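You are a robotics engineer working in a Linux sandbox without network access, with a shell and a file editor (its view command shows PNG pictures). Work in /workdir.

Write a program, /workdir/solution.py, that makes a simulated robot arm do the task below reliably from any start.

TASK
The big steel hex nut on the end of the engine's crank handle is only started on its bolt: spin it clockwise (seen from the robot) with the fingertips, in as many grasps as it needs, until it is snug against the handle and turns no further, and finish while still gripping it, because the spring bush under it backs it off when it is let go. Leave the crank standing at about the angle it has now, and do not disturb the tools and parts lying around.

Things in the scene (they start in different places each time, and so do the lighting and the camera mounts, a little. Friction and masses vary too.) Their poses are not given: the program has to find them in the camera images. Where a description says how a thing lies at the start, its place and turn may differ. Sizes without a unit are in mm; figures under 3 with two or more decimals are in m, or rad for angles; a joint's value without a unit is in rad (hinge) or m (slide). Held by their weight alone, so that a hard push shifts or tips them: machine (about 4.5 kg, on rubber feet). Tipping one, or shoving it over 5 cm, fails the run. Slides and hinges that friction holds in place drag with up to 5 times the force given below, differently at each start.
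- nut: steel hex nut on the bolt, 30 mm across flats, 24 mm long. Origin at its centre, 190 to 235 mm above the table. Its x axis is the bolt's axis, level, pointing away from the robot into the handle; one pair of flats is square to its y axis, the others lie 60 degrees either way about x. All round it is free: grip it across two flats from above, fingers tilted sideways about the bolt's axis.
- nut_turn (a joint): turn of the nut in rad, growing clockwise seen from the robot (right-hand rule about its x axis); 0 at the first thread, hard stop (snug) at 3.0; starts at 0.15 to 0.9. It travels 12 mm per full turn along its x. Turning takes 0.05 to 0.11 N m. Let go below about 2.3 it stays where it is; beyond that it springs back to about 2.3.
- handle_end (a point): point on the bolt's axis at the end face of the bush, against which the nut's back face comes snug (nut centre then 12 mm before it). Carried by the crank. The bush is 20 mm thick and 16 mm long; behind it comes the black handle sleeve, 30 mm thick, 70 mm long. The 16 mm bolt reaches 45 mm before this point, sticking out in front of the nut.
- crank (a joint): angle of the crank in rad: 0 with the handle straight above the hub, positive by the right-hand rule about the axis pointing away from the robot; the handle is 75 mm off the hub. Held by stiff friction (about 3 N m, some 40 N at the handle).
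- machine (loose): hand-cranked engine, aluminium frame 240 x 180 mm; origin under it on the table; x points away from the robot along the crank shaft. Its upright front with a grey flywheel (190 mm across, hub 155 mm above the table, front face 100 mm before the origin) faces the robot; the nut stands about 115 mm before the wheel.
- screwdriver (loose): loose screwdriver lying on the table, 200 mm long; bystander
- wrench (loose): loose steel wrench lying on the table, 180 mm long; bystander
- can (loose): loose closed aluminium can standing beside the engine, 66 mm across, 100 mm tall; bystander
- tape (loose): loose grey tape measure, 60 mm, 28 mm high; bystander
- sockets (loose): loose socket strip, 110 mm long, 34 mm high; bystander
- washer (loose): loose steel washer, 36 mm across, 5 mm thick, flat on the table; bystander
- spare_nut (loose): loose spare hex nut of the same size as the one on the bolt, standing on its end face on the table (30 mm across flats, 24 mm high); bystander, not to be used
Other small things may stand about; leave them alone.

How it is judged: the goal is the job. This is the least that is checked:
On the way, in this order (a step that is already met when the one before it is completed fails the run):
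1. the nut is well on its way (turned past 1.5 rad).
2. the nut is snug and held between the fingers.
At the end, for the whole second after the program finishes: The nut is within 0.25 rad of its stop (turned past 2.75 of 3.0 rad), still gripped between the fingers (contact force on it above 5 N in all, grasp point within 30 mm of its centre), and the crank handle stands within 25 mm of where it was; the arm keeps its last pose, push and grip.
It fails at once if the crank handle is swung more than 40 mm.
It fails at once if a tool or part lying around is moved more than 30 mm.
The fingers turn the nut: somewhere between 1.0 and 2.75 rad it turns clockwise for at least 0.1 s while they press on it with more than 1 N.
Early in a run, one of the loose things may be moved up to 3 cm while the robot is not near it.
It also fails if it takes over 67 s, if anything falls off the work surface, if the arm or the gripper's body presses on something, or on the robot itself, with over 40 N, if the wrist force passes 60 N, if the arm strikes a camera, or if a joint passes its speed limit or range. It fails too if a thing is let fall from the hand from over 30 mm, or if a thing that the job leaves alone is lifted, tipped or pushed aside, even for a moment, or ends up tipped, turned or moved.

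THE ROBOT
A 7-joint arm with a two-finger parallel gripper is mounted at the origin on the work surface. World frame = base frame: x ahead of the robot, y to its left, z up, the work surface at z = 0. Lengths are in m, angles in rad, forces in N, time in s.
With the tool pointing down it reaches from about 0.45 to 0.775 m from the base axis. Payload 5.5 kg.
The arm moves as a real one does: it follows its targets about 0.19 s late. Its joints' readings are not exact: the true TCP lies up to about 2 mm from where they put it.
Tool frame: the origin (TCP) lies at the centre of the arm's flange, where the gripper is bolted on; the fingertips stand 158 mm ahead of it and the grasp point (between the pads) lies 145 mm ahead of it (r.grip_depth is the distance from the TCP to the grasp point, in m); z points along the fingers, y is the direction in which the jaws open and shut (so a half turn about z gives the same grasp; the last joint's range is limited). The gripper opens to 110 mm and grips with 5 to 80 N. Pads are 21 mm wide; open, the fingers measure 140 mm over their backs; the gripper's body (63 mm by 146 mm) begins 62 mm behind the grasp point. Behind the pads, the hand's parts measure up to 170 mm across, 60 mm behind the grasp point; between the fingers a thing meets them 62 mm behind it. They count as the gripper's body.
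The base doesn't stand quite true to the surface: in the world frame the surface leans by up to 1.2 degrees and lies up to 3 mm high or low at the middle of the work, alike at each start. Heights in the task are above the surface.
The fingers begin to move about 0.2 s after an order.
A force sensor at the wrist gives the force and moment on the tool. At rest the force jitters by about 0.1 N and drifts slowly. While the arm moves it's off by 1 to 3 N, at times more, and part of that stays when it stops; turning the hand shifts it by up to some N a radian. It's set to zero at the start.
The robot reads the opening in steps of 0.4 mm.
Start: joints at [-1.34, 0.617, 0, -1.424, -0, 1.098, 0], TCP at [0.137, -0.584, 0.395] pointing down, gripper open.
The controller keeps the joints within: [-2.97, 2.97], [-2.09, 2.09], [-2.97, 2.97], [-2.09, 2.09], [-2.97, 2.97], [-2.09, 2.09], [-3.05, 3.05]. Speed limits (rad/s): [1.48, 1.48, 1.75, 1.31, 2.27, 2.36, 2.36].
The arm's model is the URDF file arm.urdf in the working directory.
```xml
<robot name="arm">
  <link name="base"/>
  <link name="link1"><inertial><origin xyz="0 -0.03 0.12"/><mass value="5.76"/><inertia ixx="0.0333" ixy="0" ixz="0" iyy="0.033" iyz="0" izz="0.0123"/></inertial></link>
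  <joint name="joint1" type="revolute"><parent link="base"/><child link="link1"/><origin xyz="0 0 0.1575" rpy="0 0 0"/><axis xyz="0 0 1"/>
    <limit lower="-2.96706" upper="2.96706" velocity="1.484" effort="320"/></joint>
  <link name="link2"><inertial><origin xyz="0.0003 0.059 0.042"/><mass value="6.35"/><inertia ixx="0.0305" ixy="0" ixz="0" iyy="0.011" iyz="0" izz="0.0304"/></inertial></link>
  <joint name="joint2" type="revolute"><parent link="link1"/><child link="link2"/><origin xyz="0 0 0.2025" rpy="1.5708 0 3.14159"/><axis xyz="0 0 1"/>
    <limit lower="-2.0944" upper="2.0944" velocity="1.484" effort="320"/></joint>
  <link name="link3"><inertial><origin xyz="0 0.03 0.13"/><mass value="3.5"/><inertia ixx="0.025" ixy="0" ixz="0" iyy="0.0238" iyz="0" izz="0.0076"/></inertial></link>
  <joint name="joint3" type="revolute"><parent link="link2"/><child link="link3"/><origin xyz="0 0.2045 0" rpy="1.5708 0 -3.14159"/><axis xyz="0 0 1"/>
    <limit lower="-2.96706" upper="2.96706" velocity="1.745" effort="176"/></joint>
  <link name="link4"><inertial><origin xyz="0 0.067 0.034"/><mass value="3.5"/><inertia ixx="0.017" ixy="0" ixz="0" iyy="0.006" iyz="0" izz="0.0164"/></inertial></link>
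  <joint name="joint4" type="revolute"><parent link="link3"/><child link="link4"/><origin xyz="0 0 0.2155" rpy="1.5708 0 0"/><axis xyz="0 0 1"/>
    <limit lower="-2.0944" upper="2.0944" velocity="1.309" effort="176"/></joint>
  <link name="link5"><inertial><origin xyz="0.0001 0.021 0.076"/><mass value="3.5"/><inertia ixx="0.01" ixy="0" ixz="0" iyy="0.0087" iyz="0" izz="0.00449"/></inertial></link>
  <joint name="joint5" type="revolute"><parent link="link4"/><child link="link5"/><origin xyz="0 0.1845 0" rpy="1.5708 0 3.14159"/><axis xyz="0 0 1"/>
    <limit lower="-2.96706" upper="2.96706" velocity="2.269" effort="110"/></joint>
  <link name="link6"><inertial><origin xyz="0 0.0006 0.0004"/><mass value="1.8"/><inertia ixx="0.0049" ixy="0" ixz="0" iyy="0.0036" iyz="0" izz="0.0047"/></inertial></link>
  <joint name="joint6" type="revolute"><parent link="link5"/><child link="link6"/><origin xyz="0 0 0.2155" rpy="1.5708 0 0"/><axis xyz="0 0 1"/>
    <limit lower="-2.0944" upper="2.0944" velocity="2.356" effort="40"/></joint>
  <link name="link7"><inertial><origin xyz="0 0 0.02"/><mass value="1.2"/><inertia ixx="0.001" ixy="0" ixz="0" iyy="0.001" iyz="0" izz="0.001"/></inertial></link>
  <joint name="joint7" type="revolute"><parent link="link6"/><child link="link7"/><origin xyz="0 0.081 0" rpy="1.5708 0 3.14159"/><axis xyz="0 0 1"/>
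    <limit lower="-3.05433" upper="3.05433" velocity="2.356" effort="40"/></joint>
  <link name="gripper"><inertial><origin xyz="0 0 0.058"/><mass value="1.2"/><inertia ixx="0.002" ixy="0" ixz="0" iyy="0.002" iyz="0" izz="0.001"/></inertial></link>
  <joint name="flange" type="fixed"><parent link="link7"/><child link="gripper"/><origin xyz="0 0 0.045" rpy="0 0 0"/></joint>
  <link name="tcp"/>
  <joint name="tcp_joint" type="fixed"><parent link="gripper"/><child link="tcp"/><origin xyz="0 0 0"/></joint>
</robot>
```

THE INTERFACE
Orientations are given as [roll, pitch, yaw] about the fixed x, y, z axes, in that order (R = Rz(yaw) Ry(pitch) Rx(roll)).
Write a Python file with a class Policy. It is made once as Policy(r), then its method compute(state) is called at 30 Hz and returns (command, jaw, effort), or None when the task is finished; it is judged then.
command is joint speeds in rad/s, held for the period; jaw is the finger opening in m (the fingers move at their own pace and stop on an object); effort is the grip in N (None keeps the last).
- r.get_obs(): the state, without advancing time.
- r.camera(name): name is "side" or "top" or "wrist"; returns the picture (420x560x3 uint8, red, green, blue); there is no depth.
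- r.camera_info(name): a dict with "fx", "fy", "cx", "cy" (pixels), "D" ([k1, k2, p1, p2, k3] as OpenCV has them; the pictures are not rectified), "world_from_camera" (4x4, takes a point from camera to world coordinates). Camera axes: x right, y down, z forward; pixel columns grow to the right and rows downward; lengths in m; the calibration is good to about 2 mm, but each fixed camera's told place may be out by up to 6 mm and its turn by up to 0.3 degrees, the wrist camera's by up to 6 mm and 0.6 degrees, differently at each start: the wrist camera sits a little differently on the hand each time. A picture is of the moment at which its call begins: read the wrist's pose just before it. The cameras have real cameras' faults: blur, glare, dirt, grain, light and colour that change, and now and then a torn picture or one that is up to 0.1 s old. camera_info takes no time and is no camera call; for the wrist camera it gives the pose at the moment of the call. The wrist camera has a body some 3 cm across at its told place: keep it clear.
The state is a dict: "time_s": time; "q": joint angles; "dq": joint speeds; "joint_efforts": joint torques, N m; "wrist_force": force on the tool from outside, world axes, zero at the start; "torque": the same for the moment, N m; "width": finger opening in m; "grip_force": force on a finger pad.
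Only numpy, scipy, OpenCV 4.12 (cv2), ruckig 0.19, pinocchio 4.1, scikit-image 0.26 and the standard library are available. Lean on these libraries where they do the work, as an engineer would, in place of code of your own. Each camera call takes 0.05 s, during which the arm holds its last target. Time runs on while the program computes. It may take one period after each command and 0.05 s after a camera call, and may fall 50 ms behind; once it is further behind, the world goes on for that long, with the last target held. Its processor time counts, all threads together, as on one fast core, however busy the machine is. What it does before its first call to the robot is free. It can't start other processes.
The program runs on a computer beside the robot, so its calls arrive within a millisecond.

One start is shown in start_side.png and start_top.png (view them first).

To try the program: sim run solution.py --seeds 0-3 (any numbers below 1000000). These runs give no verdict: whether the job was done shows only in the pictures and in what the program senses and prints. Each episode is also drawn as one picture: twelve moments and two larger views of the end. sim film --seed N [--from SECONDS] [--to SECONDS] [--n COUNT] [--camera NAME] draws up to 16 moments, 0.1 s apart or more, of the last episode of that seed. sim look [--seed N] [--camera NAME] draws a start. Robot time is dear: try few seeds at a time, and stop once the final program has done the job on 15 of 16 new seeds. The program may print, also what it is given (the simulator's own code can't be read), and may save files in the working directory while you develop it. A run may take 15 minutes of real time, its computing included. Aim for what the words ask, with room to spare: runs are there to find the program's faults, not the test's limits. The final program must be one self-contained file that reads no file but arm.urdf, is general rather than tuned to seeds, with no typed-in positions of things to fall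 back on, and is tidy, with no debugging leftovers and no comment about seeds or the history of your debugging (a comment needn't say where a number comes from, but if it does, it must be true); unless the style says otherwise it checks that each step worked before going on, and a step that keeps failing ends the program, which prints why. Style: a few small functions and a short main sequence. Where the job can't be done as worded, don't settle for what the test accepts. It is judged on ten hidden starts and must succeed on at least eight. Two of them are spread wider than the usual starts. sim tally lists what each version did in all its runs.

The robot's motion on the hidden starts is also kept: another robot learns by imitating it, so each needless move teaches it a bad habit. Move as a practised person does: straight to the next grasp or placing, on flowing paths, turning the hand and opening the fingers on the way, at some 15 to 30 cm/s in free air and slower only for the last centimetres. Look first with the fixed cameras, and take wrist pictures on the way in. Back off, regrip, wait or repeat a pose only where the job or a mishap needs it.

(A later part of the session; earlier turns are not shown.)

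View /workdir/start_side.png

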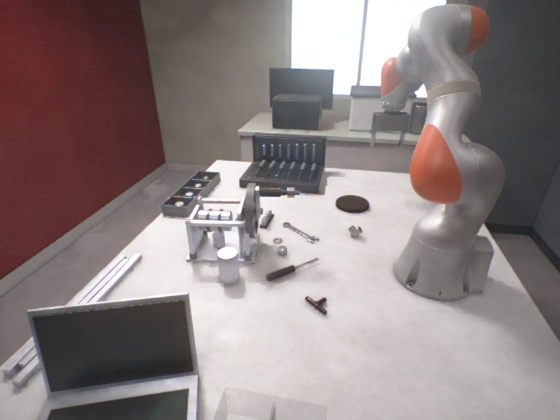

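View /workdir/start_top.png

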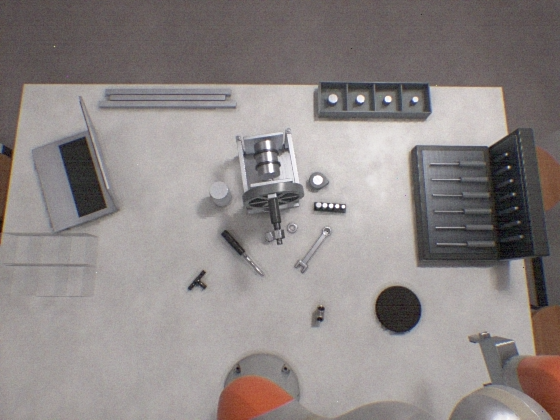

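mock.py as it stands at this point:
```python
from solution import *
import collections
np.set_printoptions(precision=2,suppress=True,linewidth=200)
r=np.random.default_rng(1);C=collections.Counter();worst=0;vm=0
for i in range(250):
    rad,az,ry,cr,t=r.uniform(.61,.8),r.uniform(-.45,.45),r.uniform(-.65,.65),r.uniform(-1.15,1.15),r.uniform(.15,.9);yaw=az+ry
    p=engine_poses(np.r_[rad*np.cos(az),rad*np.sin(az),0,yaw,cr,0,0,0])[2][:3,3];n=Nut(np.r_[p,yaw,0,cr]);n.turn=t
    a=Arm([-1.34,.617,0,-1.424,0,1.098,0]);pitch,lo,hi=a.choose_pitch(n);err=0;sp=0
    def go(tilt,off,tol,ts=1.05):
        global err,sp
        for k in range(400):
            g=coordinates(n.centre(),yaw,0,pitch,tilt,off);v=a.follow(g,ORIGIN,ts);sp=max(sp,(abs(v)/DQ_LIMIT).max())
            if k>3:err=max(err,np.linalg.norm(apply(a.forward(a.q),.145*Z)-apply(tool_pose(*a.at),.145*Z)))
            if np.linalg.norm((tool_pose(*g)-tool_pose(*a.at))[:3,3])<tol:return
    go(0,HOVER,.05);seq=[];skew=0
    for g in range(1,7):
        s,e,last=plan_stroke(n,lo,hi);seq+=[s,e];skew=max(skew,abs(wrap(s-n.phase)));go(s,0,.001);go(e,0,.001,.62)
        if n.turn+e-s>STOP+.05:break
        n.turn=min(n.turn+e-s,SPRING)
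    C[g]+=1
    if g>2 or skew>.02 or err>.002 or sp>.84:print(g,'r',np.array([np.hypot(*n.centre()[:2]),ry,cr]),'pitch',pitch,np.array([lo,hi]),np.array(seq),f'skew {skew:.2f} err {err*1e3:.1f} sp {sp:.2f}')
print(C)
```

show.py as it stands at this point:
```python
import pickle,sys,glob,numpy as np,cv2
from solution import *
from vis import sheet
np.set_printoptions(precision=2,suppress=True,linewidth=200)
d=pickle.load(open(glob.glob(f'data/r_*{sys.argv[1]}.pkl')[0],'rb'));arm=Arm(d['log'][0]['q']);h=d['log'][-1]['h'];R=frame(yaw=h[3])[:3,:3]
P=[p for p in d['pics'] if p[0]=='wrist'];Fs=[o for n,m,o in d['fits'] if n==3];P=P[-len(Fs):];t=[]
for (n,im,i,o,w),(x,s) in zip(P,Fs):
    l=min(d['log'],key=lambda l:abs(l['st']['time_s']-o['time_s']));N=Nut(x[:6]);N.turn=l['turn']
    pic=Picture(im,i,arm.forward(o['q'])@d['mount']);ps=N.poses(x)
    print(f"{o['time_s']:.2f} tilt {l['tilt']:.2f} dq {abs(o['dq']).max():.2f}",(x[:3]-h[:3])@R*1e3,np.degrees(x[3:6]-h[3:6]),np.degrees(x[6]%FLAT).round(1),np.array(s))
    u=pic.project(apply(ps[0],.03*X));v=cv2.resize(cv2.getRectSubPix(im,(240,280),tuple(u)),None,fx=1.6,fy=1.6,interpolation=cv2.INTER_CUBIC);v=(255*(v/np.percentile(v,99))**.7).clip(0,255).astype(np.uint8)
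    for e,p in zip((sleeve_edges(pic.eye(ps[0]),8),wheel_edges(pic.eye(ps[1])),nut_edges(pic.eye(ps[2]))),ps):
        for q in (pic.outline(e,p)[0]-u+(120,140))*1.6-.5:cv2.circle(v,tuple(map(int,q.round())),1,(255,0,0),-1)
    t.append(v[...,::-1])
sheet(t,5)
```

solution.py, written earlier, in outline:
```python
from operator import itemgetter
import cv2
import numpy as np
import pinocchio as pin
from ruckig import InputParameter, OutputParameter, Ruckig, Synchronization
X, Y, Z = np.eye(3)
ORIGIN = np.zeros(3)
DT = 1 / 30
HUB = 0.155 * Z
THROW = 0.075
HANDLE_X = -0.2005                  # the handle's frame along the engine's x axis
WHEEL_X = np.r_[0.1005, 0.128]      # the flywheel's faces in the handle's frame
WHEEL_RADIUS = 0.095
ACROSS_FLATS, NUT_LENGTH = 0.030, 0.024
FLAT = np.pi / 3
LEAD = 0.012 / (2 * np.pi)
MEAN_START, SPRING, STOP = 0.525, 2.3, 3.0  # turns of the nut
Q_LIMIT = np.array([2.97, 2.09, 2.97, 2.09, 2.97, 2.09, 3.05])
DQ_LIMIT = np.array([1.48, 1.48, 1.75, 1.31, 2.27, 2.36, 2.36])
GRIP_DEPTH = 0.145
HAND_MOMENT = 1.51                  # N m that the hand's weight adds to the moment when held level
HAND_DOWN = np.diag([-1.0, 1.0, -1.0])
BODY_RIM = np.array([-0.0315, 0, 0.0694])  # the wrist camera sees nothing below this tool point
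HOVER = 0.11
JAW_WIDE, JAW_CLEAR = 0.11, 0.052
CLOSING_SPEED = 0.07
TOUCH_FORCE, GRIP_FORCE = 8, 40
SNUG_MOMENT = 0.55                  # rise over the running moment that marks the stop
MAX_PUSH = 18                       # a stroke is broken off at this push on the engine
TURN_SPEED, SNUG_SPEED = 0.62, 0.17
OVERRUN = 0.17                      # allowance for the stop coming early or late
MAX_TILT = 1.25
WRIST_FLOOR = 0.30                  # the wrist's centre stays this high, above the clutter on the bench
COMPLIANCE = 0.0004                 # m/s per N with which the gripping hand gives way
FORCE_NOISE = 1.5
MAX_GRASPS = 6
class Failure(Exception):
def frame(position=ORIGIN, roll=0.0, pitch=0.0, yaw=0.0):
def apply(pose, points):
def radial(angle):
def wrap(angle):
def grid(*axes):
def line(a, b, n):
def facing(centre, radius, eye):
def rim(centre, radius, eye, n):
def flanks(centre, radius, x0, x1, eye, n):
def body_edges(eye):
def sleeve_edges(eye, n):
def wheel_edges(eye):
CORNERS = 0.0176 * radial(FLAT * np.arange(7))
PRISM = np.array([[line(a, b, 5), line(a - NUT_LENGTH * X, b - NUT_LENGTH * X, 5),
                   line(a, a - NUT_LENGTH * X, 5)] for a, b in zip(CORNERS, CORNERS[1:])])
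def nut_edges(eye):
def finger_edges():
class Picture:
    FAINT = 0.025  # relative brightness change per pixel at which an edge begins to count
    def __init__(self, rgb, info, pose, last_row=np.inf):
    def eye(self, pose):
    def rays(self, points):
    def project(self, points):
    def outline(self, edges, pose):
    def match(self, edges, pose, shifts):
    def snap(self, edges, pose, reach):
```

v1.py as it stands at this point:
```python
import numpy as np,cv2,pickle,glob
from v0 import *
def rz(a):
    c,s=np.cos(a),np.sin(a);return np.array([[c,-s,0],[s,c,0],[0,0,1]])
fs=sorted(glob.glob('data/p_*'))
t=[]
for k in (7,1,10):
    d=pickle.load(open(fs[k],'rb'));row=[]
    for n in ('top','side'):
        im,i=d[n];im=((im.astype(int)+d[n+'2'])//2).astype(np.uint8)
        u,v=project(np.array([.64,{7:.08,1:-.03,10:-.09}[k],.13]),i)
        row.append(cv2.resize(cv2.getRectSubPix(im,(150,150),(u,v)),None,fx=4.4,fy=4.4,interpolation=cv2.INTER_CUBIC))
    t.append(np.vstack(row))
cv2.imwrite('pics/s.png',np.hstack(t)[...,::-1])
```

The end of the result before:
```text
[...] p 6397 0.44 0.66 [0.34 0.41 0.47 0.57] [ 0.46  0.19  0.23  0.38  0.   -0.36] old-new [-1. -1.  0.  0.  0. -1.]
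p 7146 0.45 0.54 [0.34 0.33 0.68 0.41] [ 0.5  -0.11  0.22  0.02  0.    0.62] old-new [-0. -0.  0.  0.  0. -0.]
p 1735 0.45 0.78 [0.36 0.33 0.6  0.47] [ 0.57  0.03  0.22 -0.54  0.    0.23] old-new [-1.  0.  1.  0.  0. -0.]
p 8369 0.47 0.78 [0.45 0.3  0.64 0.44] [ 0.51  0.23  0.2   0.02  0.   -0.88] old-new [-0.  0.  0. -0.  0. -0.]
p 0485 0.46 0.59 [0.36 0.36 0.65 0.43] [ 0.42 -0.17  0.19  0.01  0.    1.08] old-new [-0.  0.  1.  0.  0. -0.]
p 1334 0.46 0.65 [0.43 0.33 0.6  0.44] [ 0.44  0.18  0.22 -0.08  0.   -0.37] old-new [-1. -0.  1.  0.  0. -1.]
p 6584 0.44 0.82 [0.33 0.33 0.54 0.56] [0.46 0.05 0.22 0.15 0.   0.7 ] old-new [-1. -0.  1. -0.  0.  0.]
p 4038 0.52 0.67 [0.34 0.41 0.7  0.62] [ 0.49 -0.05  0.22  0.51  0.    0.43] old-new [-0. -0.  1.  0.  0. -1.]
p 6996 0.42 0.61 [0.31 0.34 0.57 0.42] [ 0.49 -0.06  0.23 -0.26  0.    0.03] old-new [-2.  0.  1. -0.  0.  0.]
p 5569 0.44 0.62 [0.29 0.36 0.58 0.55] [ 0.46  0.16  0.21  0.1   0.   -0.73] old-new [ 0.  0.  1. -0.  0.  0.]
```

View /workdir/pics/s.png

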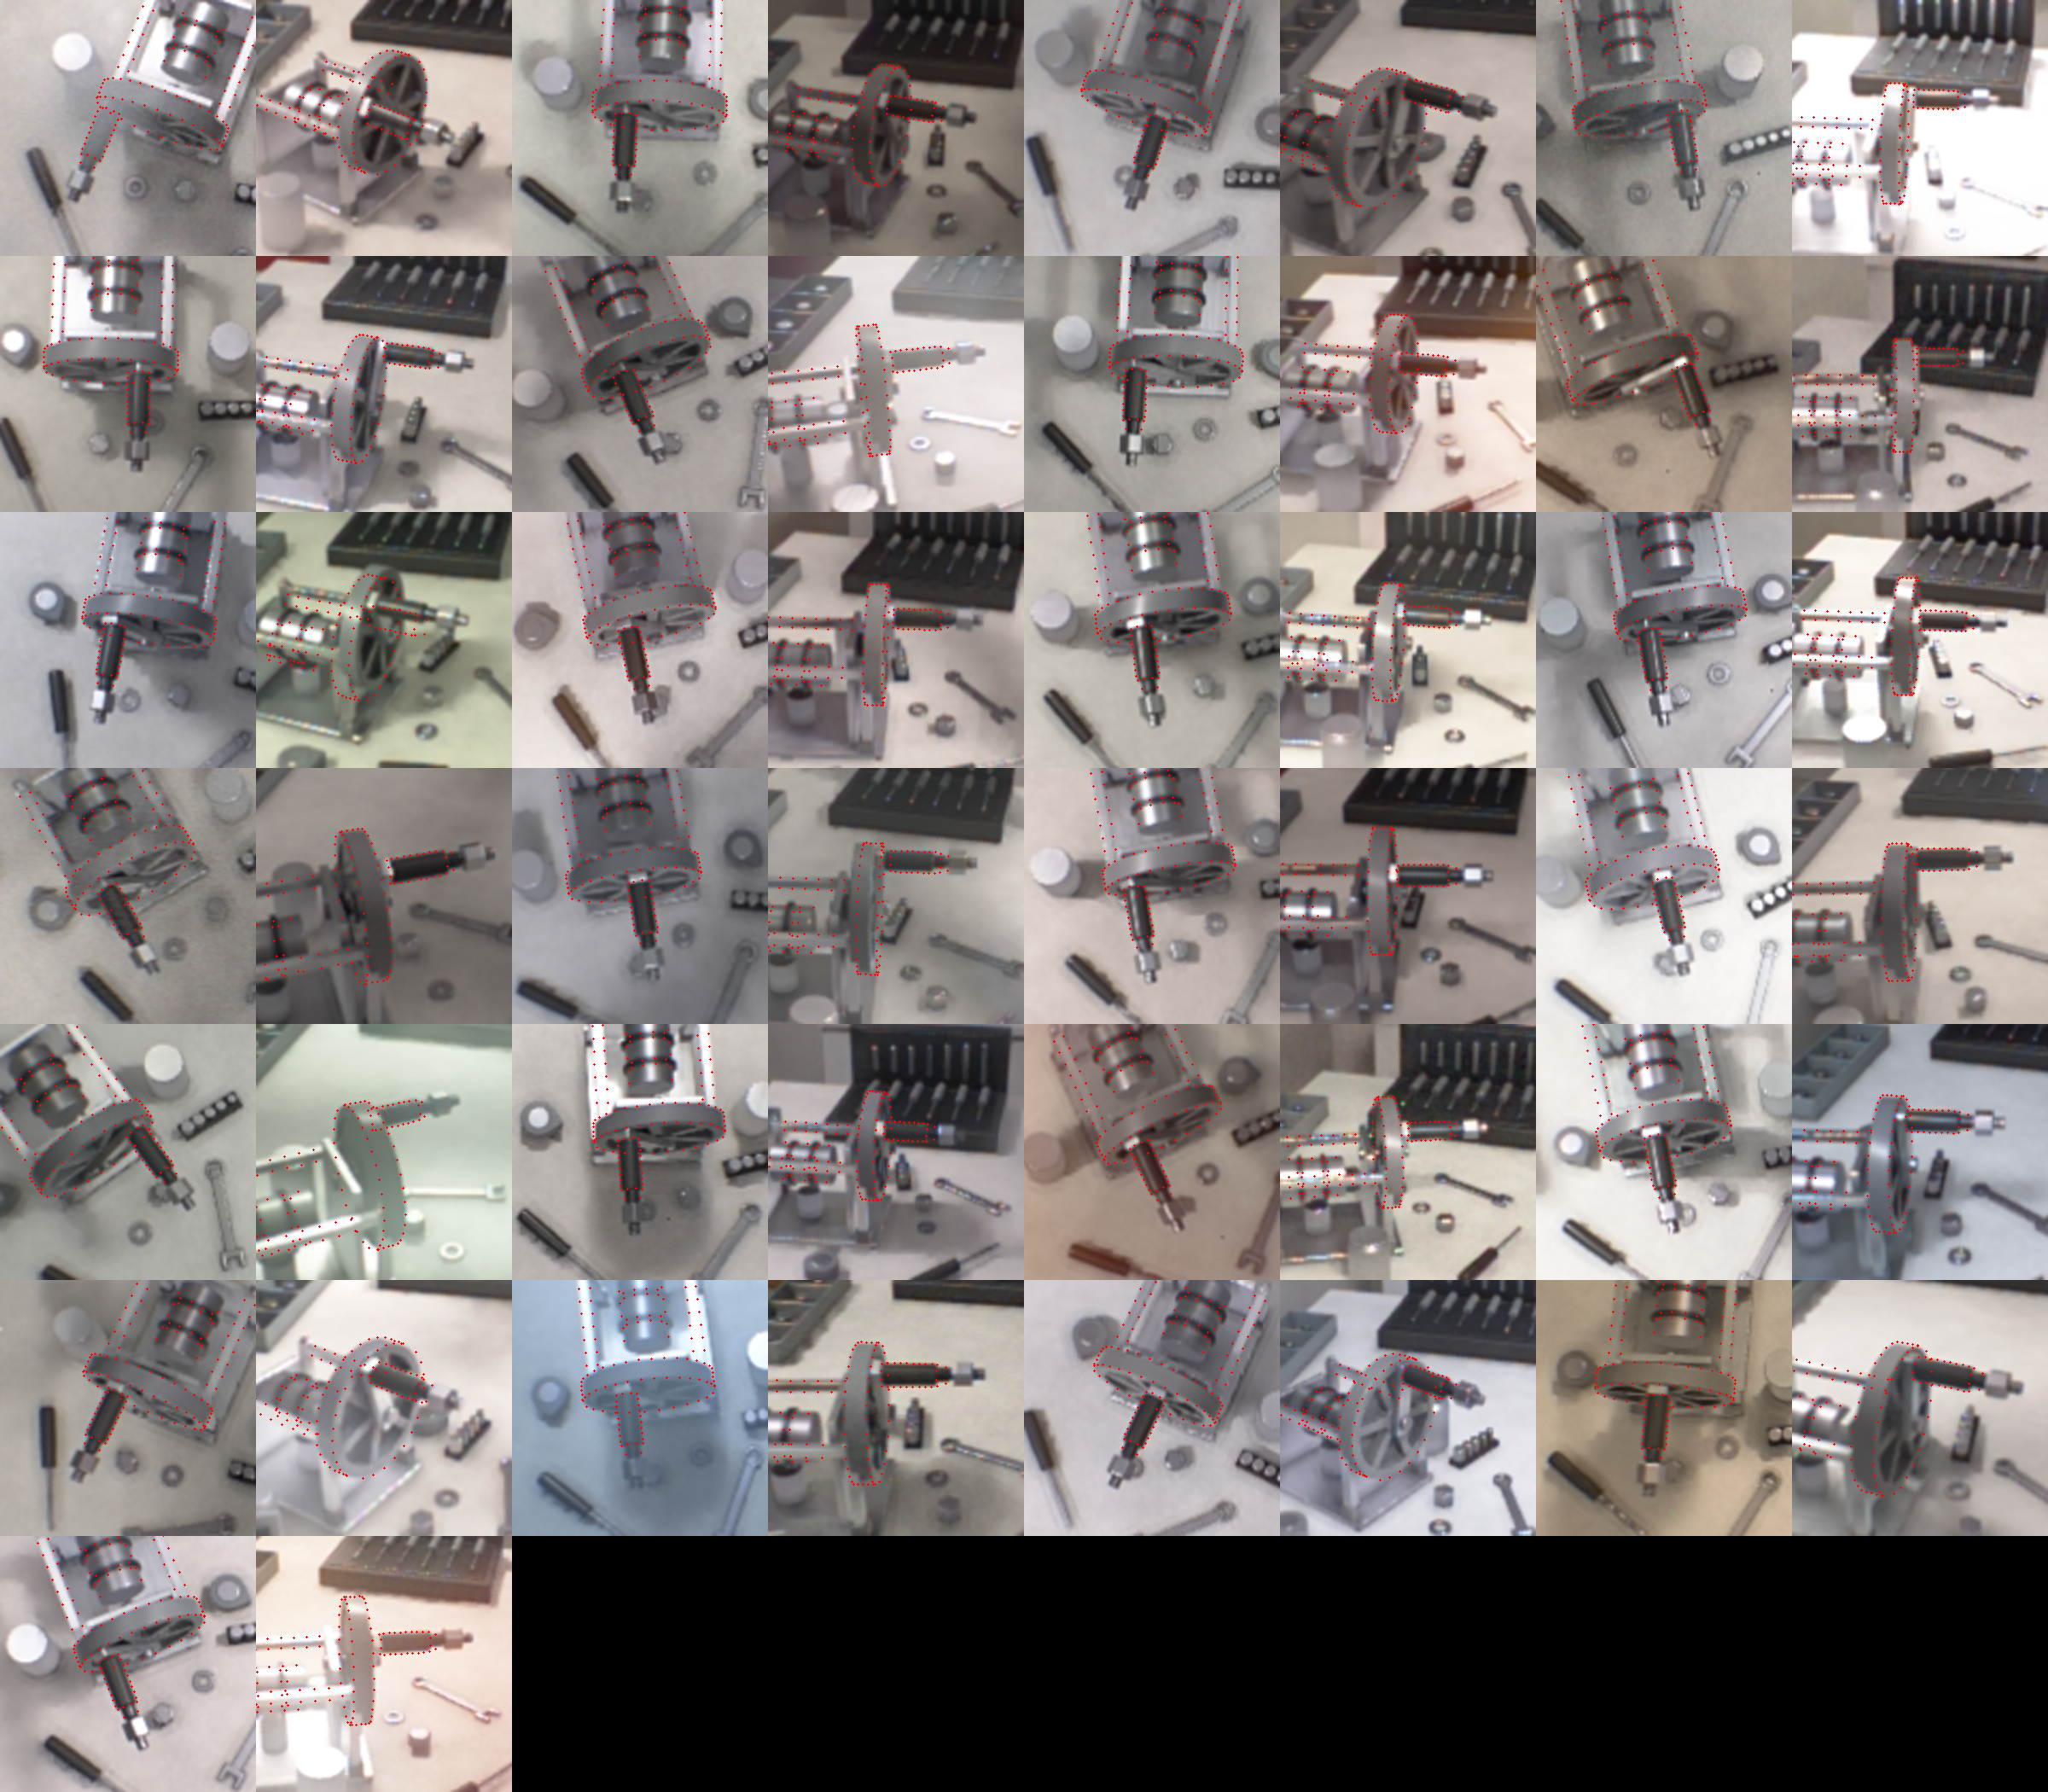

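```bash
cd /workdir; OMP_NUM_THREADS=1 python mock.py | tail -1; cat solution.py dev_tail.py > dev.py; sim run dev.py --seeds 204 | grep -v drawn
for e in -0.35 0.35; do (cat dev.py; cat <<E
_fh=find_handle
def find_handle(a,b):
    q,h=_fh(a,b);h[2]+=.075*(np.cos(h[5]+$e)-np.cos(h[5]));h[5]+=$e;return q,h
E
) > dev_crank.py; sim run dev_crank.py --seeds 8 | grep -v drawn; done; python summ.py 3
```

```text
Counter({2: 237, 3: 10, 1: 3})
seed 204: ran (20.05 s, 0.33 s of it while the program computed)
  peaks (forces smoothed over 0.04 s; joint_speed as a share of its limit): {'wrist_N': 9.02, 'joint_speed': 0.55}
  printed:
    The nut is snug and held, at about 3.12 rad and 1.6 N m.
    log 9152691465823 pitch 0.12 swing [-1.15  0.65] pics 23
1 run
seed 8: ran (17.86 s, 0.34 s of it while the program computed)
  peaks (forces smoothed over 0.04 s; joint_speed as a share of its limit): {'wrist_N': 11.15, 'joint_speed': 0.51}
  printed:
    The nut is snug and held, at about 3.44 rad and 1.0 N m.
    log 9191174209397 pitch 0.0 swing [-1.2  1.2] pics 15
1 run
seed 8: ran (15.22 s, 0.34 s of it while the program computed)
  peaks (forces smoothed over 0.04 s; joint_speed as a share of its limit): {'wrist_N': 16.36, 'joint_speed': 0.52}
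  printed:
    The nut is snug and held, at about 2.81 rad and 1.5 N m.
    log 9221535698298 pitch 0.0 swing [-1.2  1.2] pics 15
1 run
465823 h [ 0.49  0.13  0.2  -0.36  0.01 -1.04] dh [-3.98  2.69  8.53 -0.36  0.76  1.28] eng 0.44 mount [0.85 0.77 0.83] vmax 0.30 cpu 0.075
   sup [0.59 1.12 1.03 1.26 1.34 1.33 1.02 1.06 1.02 1.16 1.26 1.16 1.16 1.23 0.98 1.14 1.03 0.98]
    fly_in@3.9 line_up@5.6 grip[13 F1] turn[-0.71>0.56 nut 0.34>1.61 w30.0 F5 M0.14/0.34 give0.5] release@8.8 line_up@10.6 grip[13 F6] turn[-0.41>0.05 nut 1.68>2.14 w30.0 F5 M0.15/0.25 give0.3] release@12.5 line_up@14.2 grip[13 F2] turn[-0.93>-0.06 nut 2.21>3.08 w30.0 F5 M0.16/0.28 give0.5] hold[M1.64>1.55 F2] job@18.8
209397 h [0.46 0.06 0.21 0.15 0.01 0.35] dh [ -1.3    2.36 -15.48  -0.12   0.66   0.  ] eng 0.44 mount [0.81 0.77 0.83] vmax 0.31 cpu 0.067
   sup [1.01 1.14 1.25 1.02 1.   0.99 0.83 1.03 1.11 1.22]
    fly_in@3.5 line_up@5.1 grip[18 F18] turn[-0.97>0.40 nut 0.77>2.14 w30.0 F7 M-0.16/0.27 give1.3] release@8.6 line_up@10.3 grip[13 F9] turn[-0.57>0.61 nut 2.23>3.41 w30.0 F7 M-0.12/0.14 give2.0] hold[M1.11>1.07 F4] job@16.6
698298 h [0.46 0.06 0.21 0.15 0.   1.05] dh [-1.13  2.54 16.82 -0.17  0.2   0.  ] eng 0.44 mount [0.81 0.77 0.84] vmax 0.30 cpu 0.072
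   sup [0.9  1.22 1.25 0.95 0.95 0.78 0.78 1.15 1.06 1.17]
    fly_in@3.5 line_up@5.2 grip[21 F18] turn[-0.95>0.44 nut 0.09>1.49 w30.0 F9 M-0.19/0.23 give2.1] release@8.8 line_up@10.6 grip[13 F1] turn[-0.49>0.65 nut 1.60>2.74 w30.0 F9 M0.02/0.29 give1.0] hold[M1.59>1.52 F11] job@13.9
```

```bash
cd /workdir; awk 'length>120' solution.py; sim run solution.py --seeds 400-415 | grep -v -e drawn -e printed: | sed 's/(forces smoothed.*limit)//' | paste - - -; sim tally | tail -2
python - <<'E'
import cv2,glob,numpy as np,os
t=[]
for s in range(400,416):
    im=cv2.imread(max(glob.glob(f'pics/film_*_{s}.png'),key=os.path.getmtime))
    a=cv2.resize(im[80:190,60:210],(255,187));b=cv2.resize(im[530:640,960:1110],(255,187))
    t.append(np.hstack([np.vstack([a,b]),im[700:1074,140:390]]))
cv2.imwrite('pics/s.png',np.vstack([np.hstack(t[k:k+4]) for k in range(0,16,4)]))
E
```

View /workdir/pics/s.png

```text
seed 400: ran (16.62 s, 0.41 s of it while the program computed)	  peaks : {'wrist_N': 10.46, 'joint_speed': 0.54}	    The nut is snug and held, at about 3.05 rad and 1.3 N m.
seed 401: ran (15.62 s, 0.34 s of it while the program computed)	  peaks : {'wrist_N': 6.04, 'joint_speed': 0.53}	    The nut is snug and held, at about 3.07 rad and 1.7 N m.
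seed 402: ran (17.4 s, 0.33 s of it while the program computed)	  peaks : {'wrist_N': 6.85, 'joint_speed': 0.56}	    The nut is snug and held, at about 3.03 rad and 1.2 N m.
seed 403: ran (17.52 s, 0.26 s of it while the program computed)	  peaks : {'wrist_N': 7.89, 'joint_speed': 0.57}	    The nut is snug and held, at about 3.07 rad and 1.3 N m.
seed 404: ran (16.02 s, 0.24 s of it while the program computed)	  peaks : {'wrist_N': 8.91, 'joint_speed': 0.53}	    The nut is snug and held, at about 3.06 rad and 1.2 N m.
seed 405: ran (15.62 s, 0.44 s of it while the program computed)	  peaks : {'wrist_N': 10.14, 'joint_speed': 0.6}	    The nut is snug and held, at about 2.76 rad and 1.1 N m.
seed 406: ran (14.81 s, 0.41 s of it while the program computed)	  peaks : {'wrist_N': 8.94, 'joint_speed': 0.51}	    The nut is snug and held, at about 3.08 rad and 1.3 N m.
seed 407: ran (17.85 s, 0.48 s of it while the program computed)	  peaks : {'wrist_N': 13.9, 'joint_speed': 0.6}	    The nut is snug and held, at about 3.09 rad and 1.4 N m.
seed 408: ran (15.07 s, 0.28 s of it while the program computed)	  peaks : {'wrist_N': 7.85, 'joint_speed': 0.52}	    The nut is snug and held, at about 3.07 rad and 1.4 N m.
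seed 409: ran (17.18 s, 0.3 s of it while the program computed)	  peaks : {'wrist_N': 8.06, 'joint_speed': 0.6}	    The nut is snug and held, at about 3.07 rad and 1.1 N m.
seed 410: ran (15.88 s, 0.27 s of it while the program computed)	  peaks : {'wrist_N': 9.09, 'joint_speed': 0.51}	    The nut is snug and held, at about 3.07 rad and 1.5 N m.
seed 411: ran (15.76 s, 0.36 s of it while the program computed)	  peaks : {'wrist_N': 8.92, 'joint_speed': 0.54}	    The nut is snug and held, at about 3.04 rad and 1.2 N m.
seed 412: ran (15.61 s, 0.33 s of it while the program computed)	  peaks : {'wrist_N': 8.46, 'joint_speed': 0.5}	    The nut is snug and held, at about 3.05 rad and 1.3 N m.
seed 413: ran (16.91 s, 0.33 s of it while the program computed)	  peaks : {'wrist_N': 9.27, 'joint_speed': 0.52}	    The nut is snug and held, at about 3.07 rad and 1.5 N m.
seed 414: ran (15.05 s, 0.27 s of it while the program computed)	  peaks : {'wrist_N': 9.28, 'joint_speed': 0.53}	    The nut is snug and held, at about 3.06 rad and 1.6 N m.
seed 415: ran (15.36 s, 0.19 s of it while the program computed)	  peaks : {'wrist_N': 11.75, 'joint_speed': 0.52}	    The nut is snug and held, at about 3.06 rad and 1.2 N m.
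16 run		
version 12, dev_crank.py: 1 runs, on seeds 8; peak wrist force 16 N, highest fall 0 mm, largest shift of a thing to be left alone 0 mm
version 13, solution.py as it stands: 16 runs, on seeds 400-415; peak wrist force 14 N, highest fall 0 mm, largest shift of a thing to be left alone 0 mm
```

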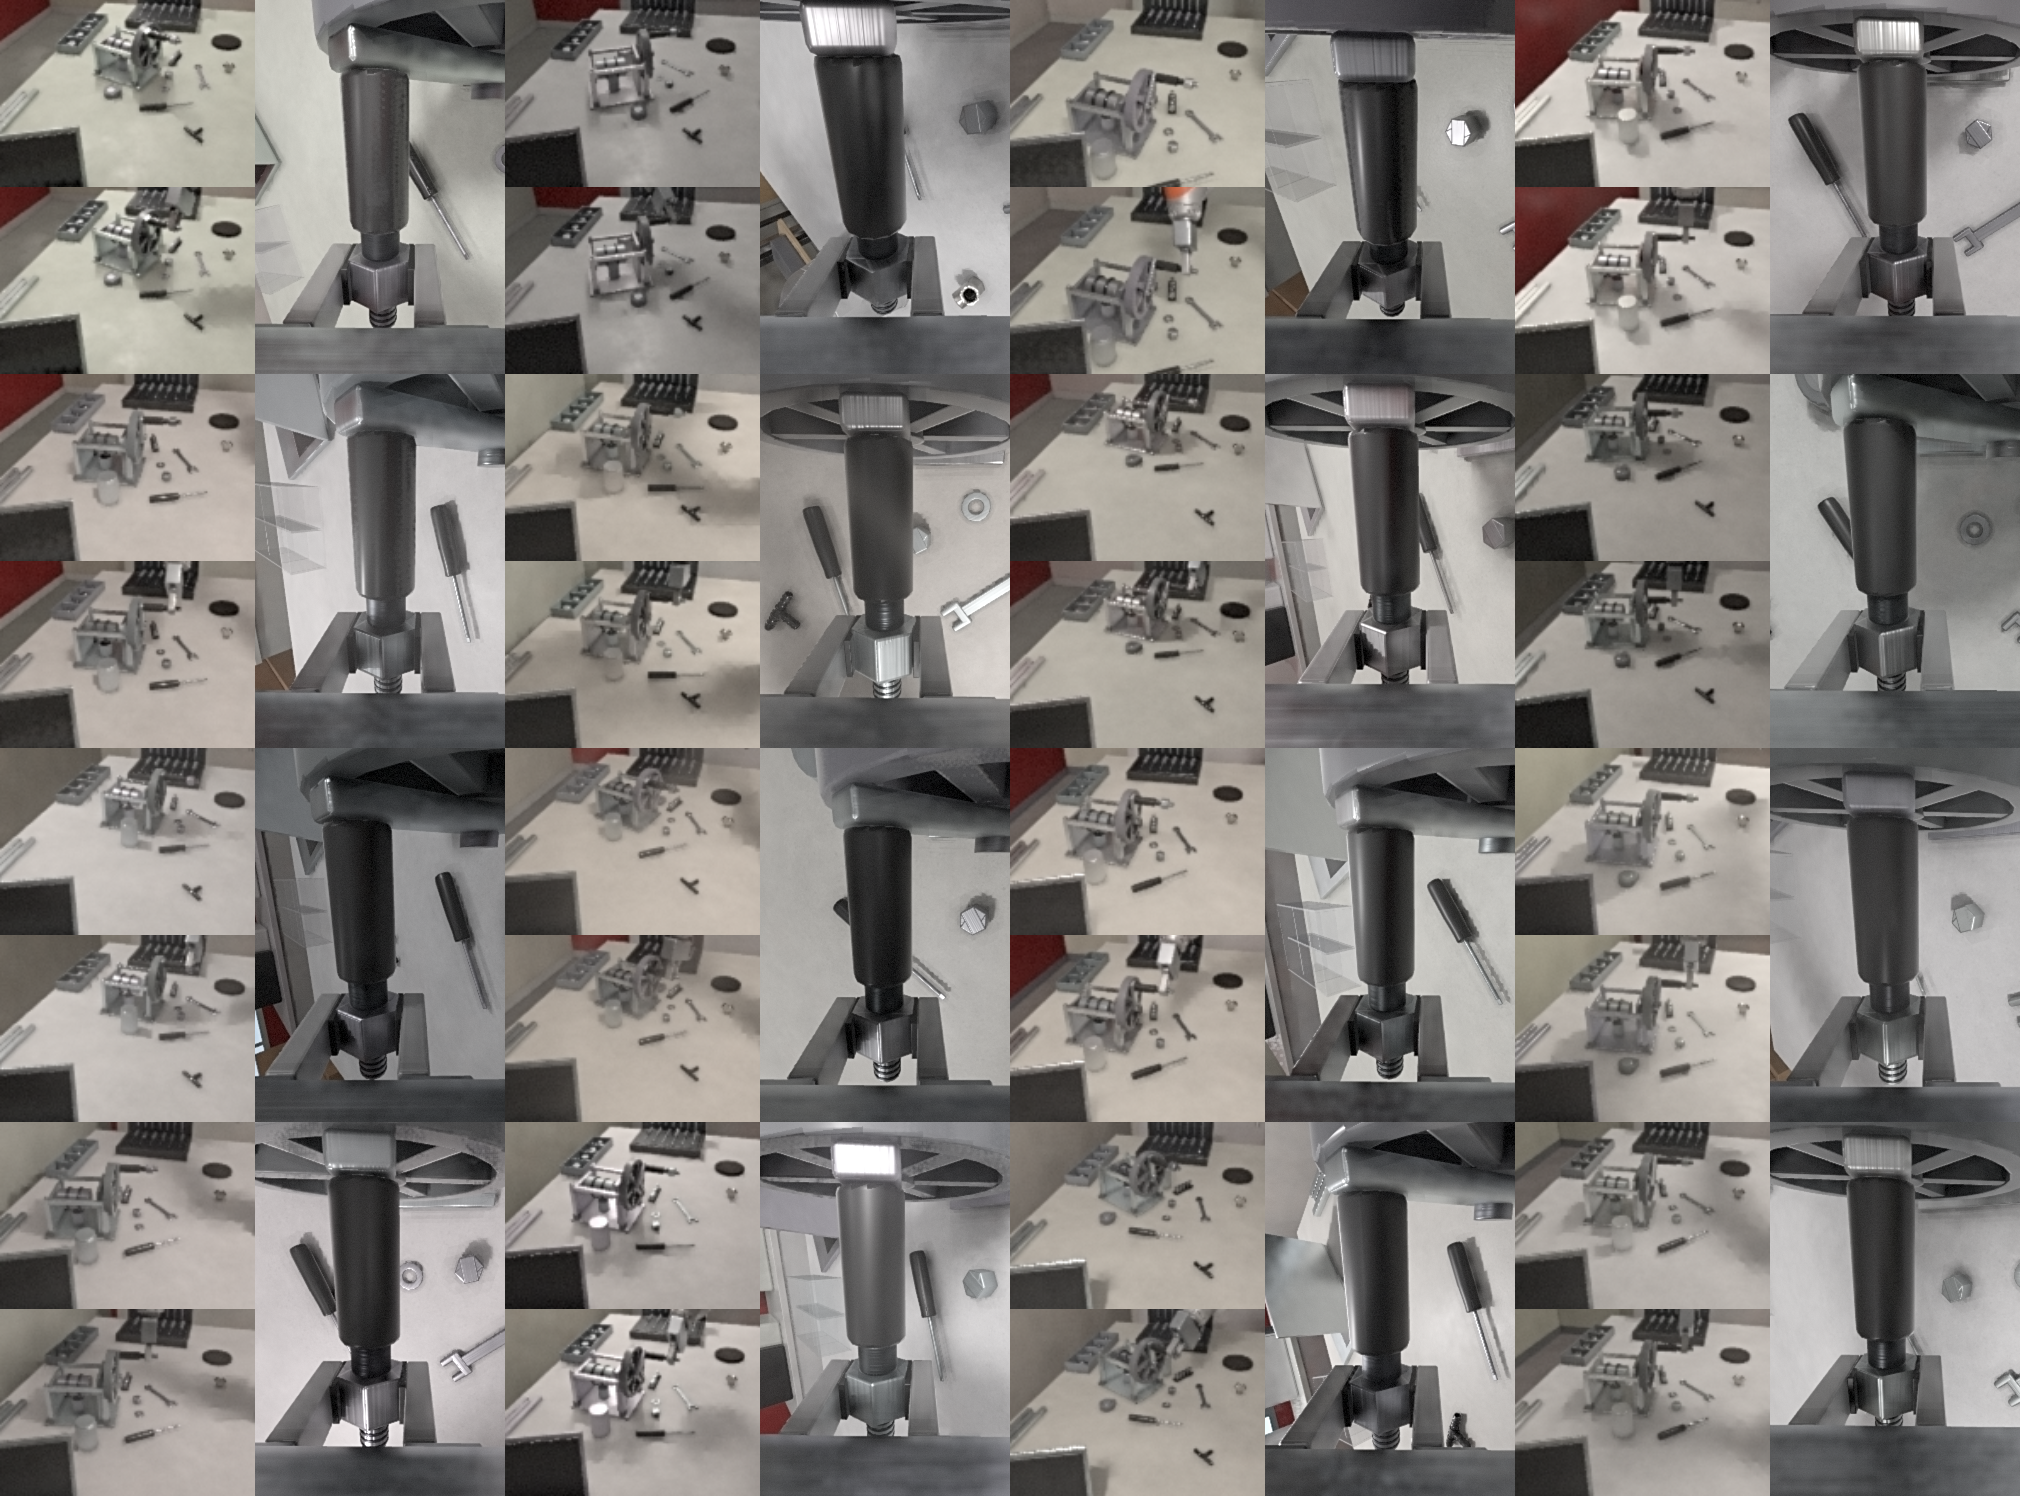

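```bash
cd /workdir; cp $(ls -t pics/film_*_405.png | head -1) pics/f405.png; cat solution.py dev_tail.py > dev.py; sim run dev.py --seeds 405 | grep -v drawn; python summ.py 1; python show.py $(ls -t data/r_* | head -1 | grep -o '[0-9]\{6\}.pkl' | cut -c1-6)
python - <<'E'
import cv2,glob,os,numpy as np
a=cv2.imread('pics/f405.png')[675:,:600];b=cv2.imread(max(glob.glob('pics/film_*_405.png'),key=os.path.getmtime))[675:,:600]
cv2.imwrite('pics/s2.png',cv2.resize(np.hstack([a,b]),None,fx=1.6,fy=1.6,interpolation=cv2.INTER_CUBIC))
E
```

View /workdir/pics/s2.png

View /workdir/pics/s.png

```text
seed 405: ran (15.64 s, 0.42 s of it while the program computed)
  peaks (forces smoothed over 0.04 s; joint_speed as a share of its limit): {'wrist_N': 14.47, 'joint_speed': 0.6}
  printed:
    The nut is snug and held, at about 2.76 rad and 1.0 N m.
    log 9459397666784 pitch 0.0 swing [-1.25  1.25] pics 17
1 run
666784 h [ 0.46 -0.04  0.23 -0.05 -0.01  0.59] dh [ 1.09 35.05 14.72 -0.62 -0.39  0.  ] eng 0.39 mount [0.74 0.75 0.84] vmax 0.31 cpu 0.072
   sup [0.95 1.17 0.98 1.17 1.29 1.17 1.11 1.11 0.77 1.13 0.82 0.78]
    fly_in@3.2 line_up@4.9 grip[13 F12] turn[-0.36>0.97 nut 0.10>1.43 w30.0 F11 M-0.28/0.24 give4.9] release@8.1 line_up@10.8 grip[19 F18] turn[-1.06>0.09 nut 1.49>2.64 w30.0 F7 M-0.12/0.29 give0.7] hold[M1.59>1.18 F10] job@14.3
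2.71 tilt -0.00 dq 0.54 [-0.08  5.18 -7.08] [ 0.22  0.27 -3.59] 40.6 [0.39 0.12 0.56]
2.92 tilt -0.00 dq 0.45 [-0.38  6.62 -9.86] [-0.62 -0.06 -1.42] 42.5 [0.67 0.12 0.5 ]
3.14 tilt -0.00 dq 0.46 [-0.73  4.53 -9.02] [-0.09  0.81  0.78] 42.6 [0.52 0.11 0.45]
3.46 tilt -0.00 dq 0.48 [-1.12  1.86 -6.85] [-0.52  0.12  0.91] 40.4 [0.67 0.17 0.5 ]
3.71 tilt -0.04 dq 0.69 [-0.38  0.27 -3.75] [-0.37  0.18  0.03] 38.3 [0.7  0.14 0.6 ]
3.96 tilt -0.16 dq 0.79 [-0.93 -0.4  -5.17] [-0.11 -0.51 -1.24] 36.8 [0.68 0.14 0.49]
4.21 tilt -0.28 dq 0.57 [-0.82 -0.56 -4.1 ] [-0.06 -0.3  -0.66] 37.2 [0.62 0.06 0.49]
4.46 tilt -0.36 dq 0.27 [ 0.7  -0.11  0.83] [0.78 0.   0.94] 40.0 [0.62 0.02 0.49]
4.71 tilt -0.39 dq 0.14 [-0.68 -0.01 -2.84] [ 0.   -0.82  0.39] 39.6 [0.33 0.06 0.44]
9.96 tilt -0.33 dq 1.28 [1.2  1.05 1.28] [-0.09  0.17  0.21] 57.3 [0.56 0.   0.57]
10.21 tilt -0.55 dq 0.87 [-1.2  -0.31 -2.48] [ 0.12  0.86 -0.48] 59.5 [0.48 0.02 0.34]
10.46 tilt -0.76 dq 0.63 [0. 0. 0.] [ 0.79  0.38 -0.29] 2.3 [0.38 0.   0.4 ]
```

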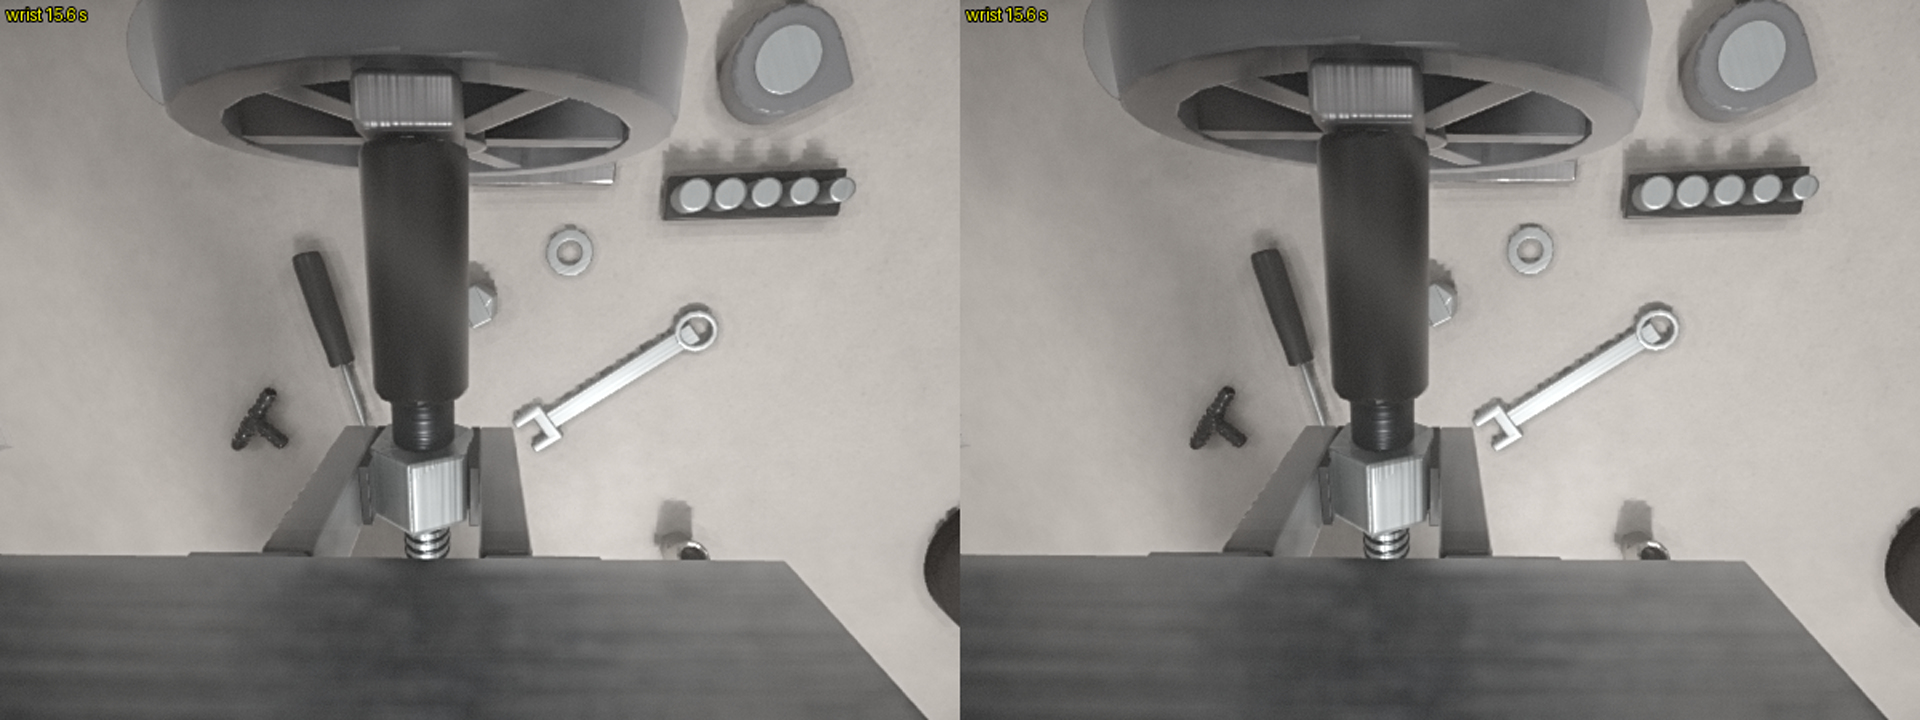

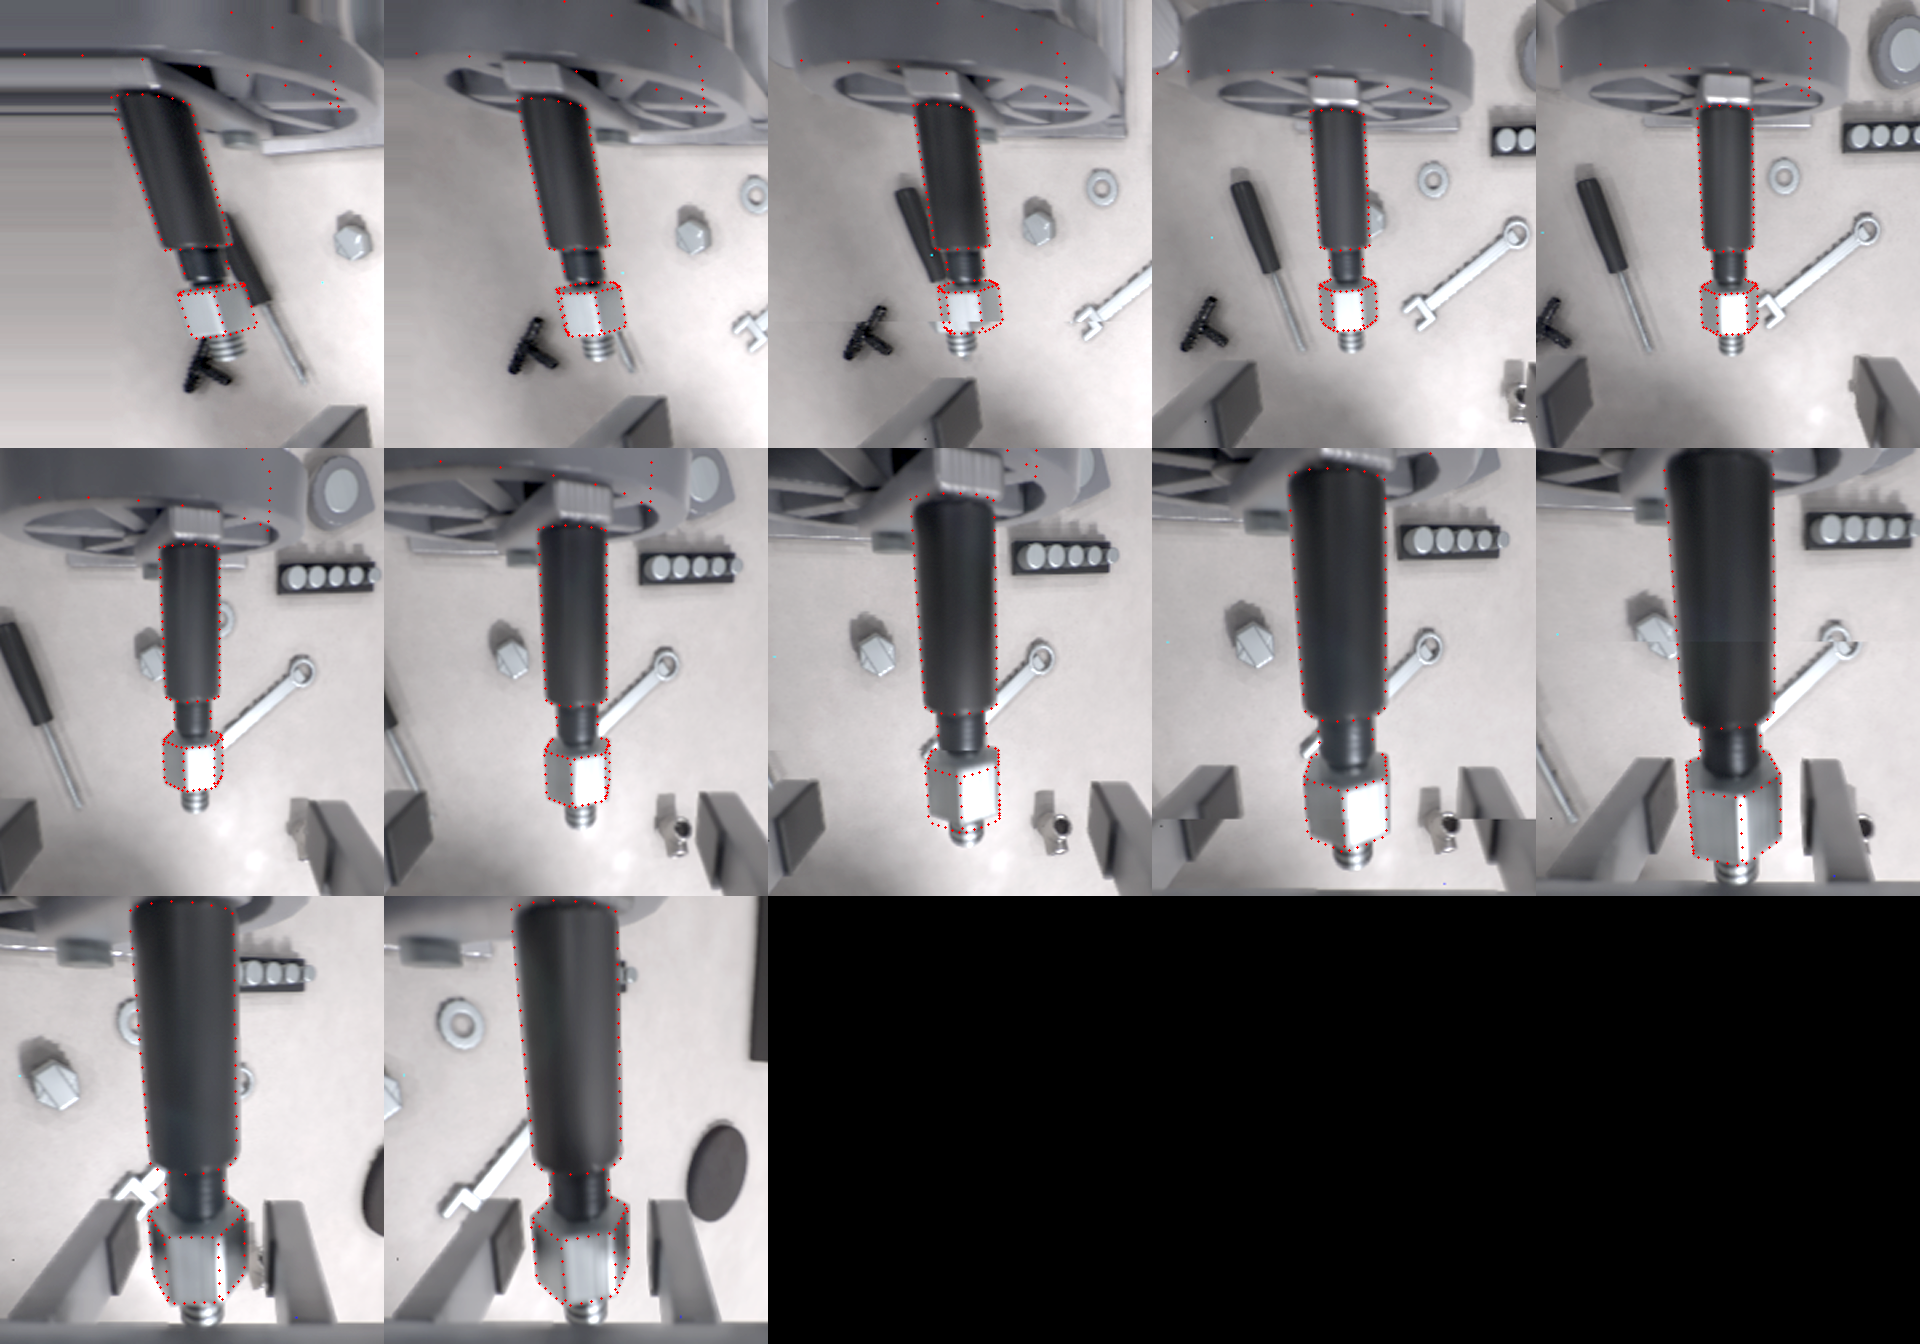

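```bash
cd /workdir; python - <<'E'
import pickle,glob,numpy as np
from solution import *
d=pickle.load(open(glob.glob('data/r_*666784.pkl')[0],'rb'));arm=Arm(d['log'][0]['q']);h=d['log'][-1]['h']
P=[p for p in d['pics'] if p[0]=='wrist'][-12:];Fs=[o for n,m,o in d['fits'] if n==3];cr=np.arange(-.6,1,.02);S=0
for (n,im,i,o,w),(x,s) in list(zip(P,Fs))[2:6]:
    pic=Picture(im,i,arm.forward(o['q'])@d['mount']);N=Nut(x[:6]);W=[N.poses(np.r_[x[:5],c,0])[1] for c in cr]
    S=S+np.array([pic.match(wheel_edges(pic.eye(w)),w,np.zeros((1,3)))[0] for w in W])
c=cr[S.argmax()];print('crank used',h[5].round(2),'crank from wheel',c.round(2),'turn at first resistance',(2.64+h[5]-c).round(2))
E
rm -rf __pycache__; grep -n -i -E "seed|debug|dbg|pickle" solution.py; sim tally | tail -3
```

```text
crank used 0.59 crank from wheel 0.2 turn at first resistance 3.03
version 11, dev_crank.py: 1 runs, on seeds 8; peak wrist force 11 N, highest fall 0 mm, largest shift of a thing to be left alone 0 mm
version 12, dev_crank.py: 1 runs, on seeds 8; peak wrist force 16 N, highest fall 0 mm, largest shift of a thing to be left alone 0 mm
version 13, solution.py as it stands: 16 runs, on seeds 400-415; peak wrist force 14 N, highest fall 0 mm, largest shift of a thing to be left alone 0 mm
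```

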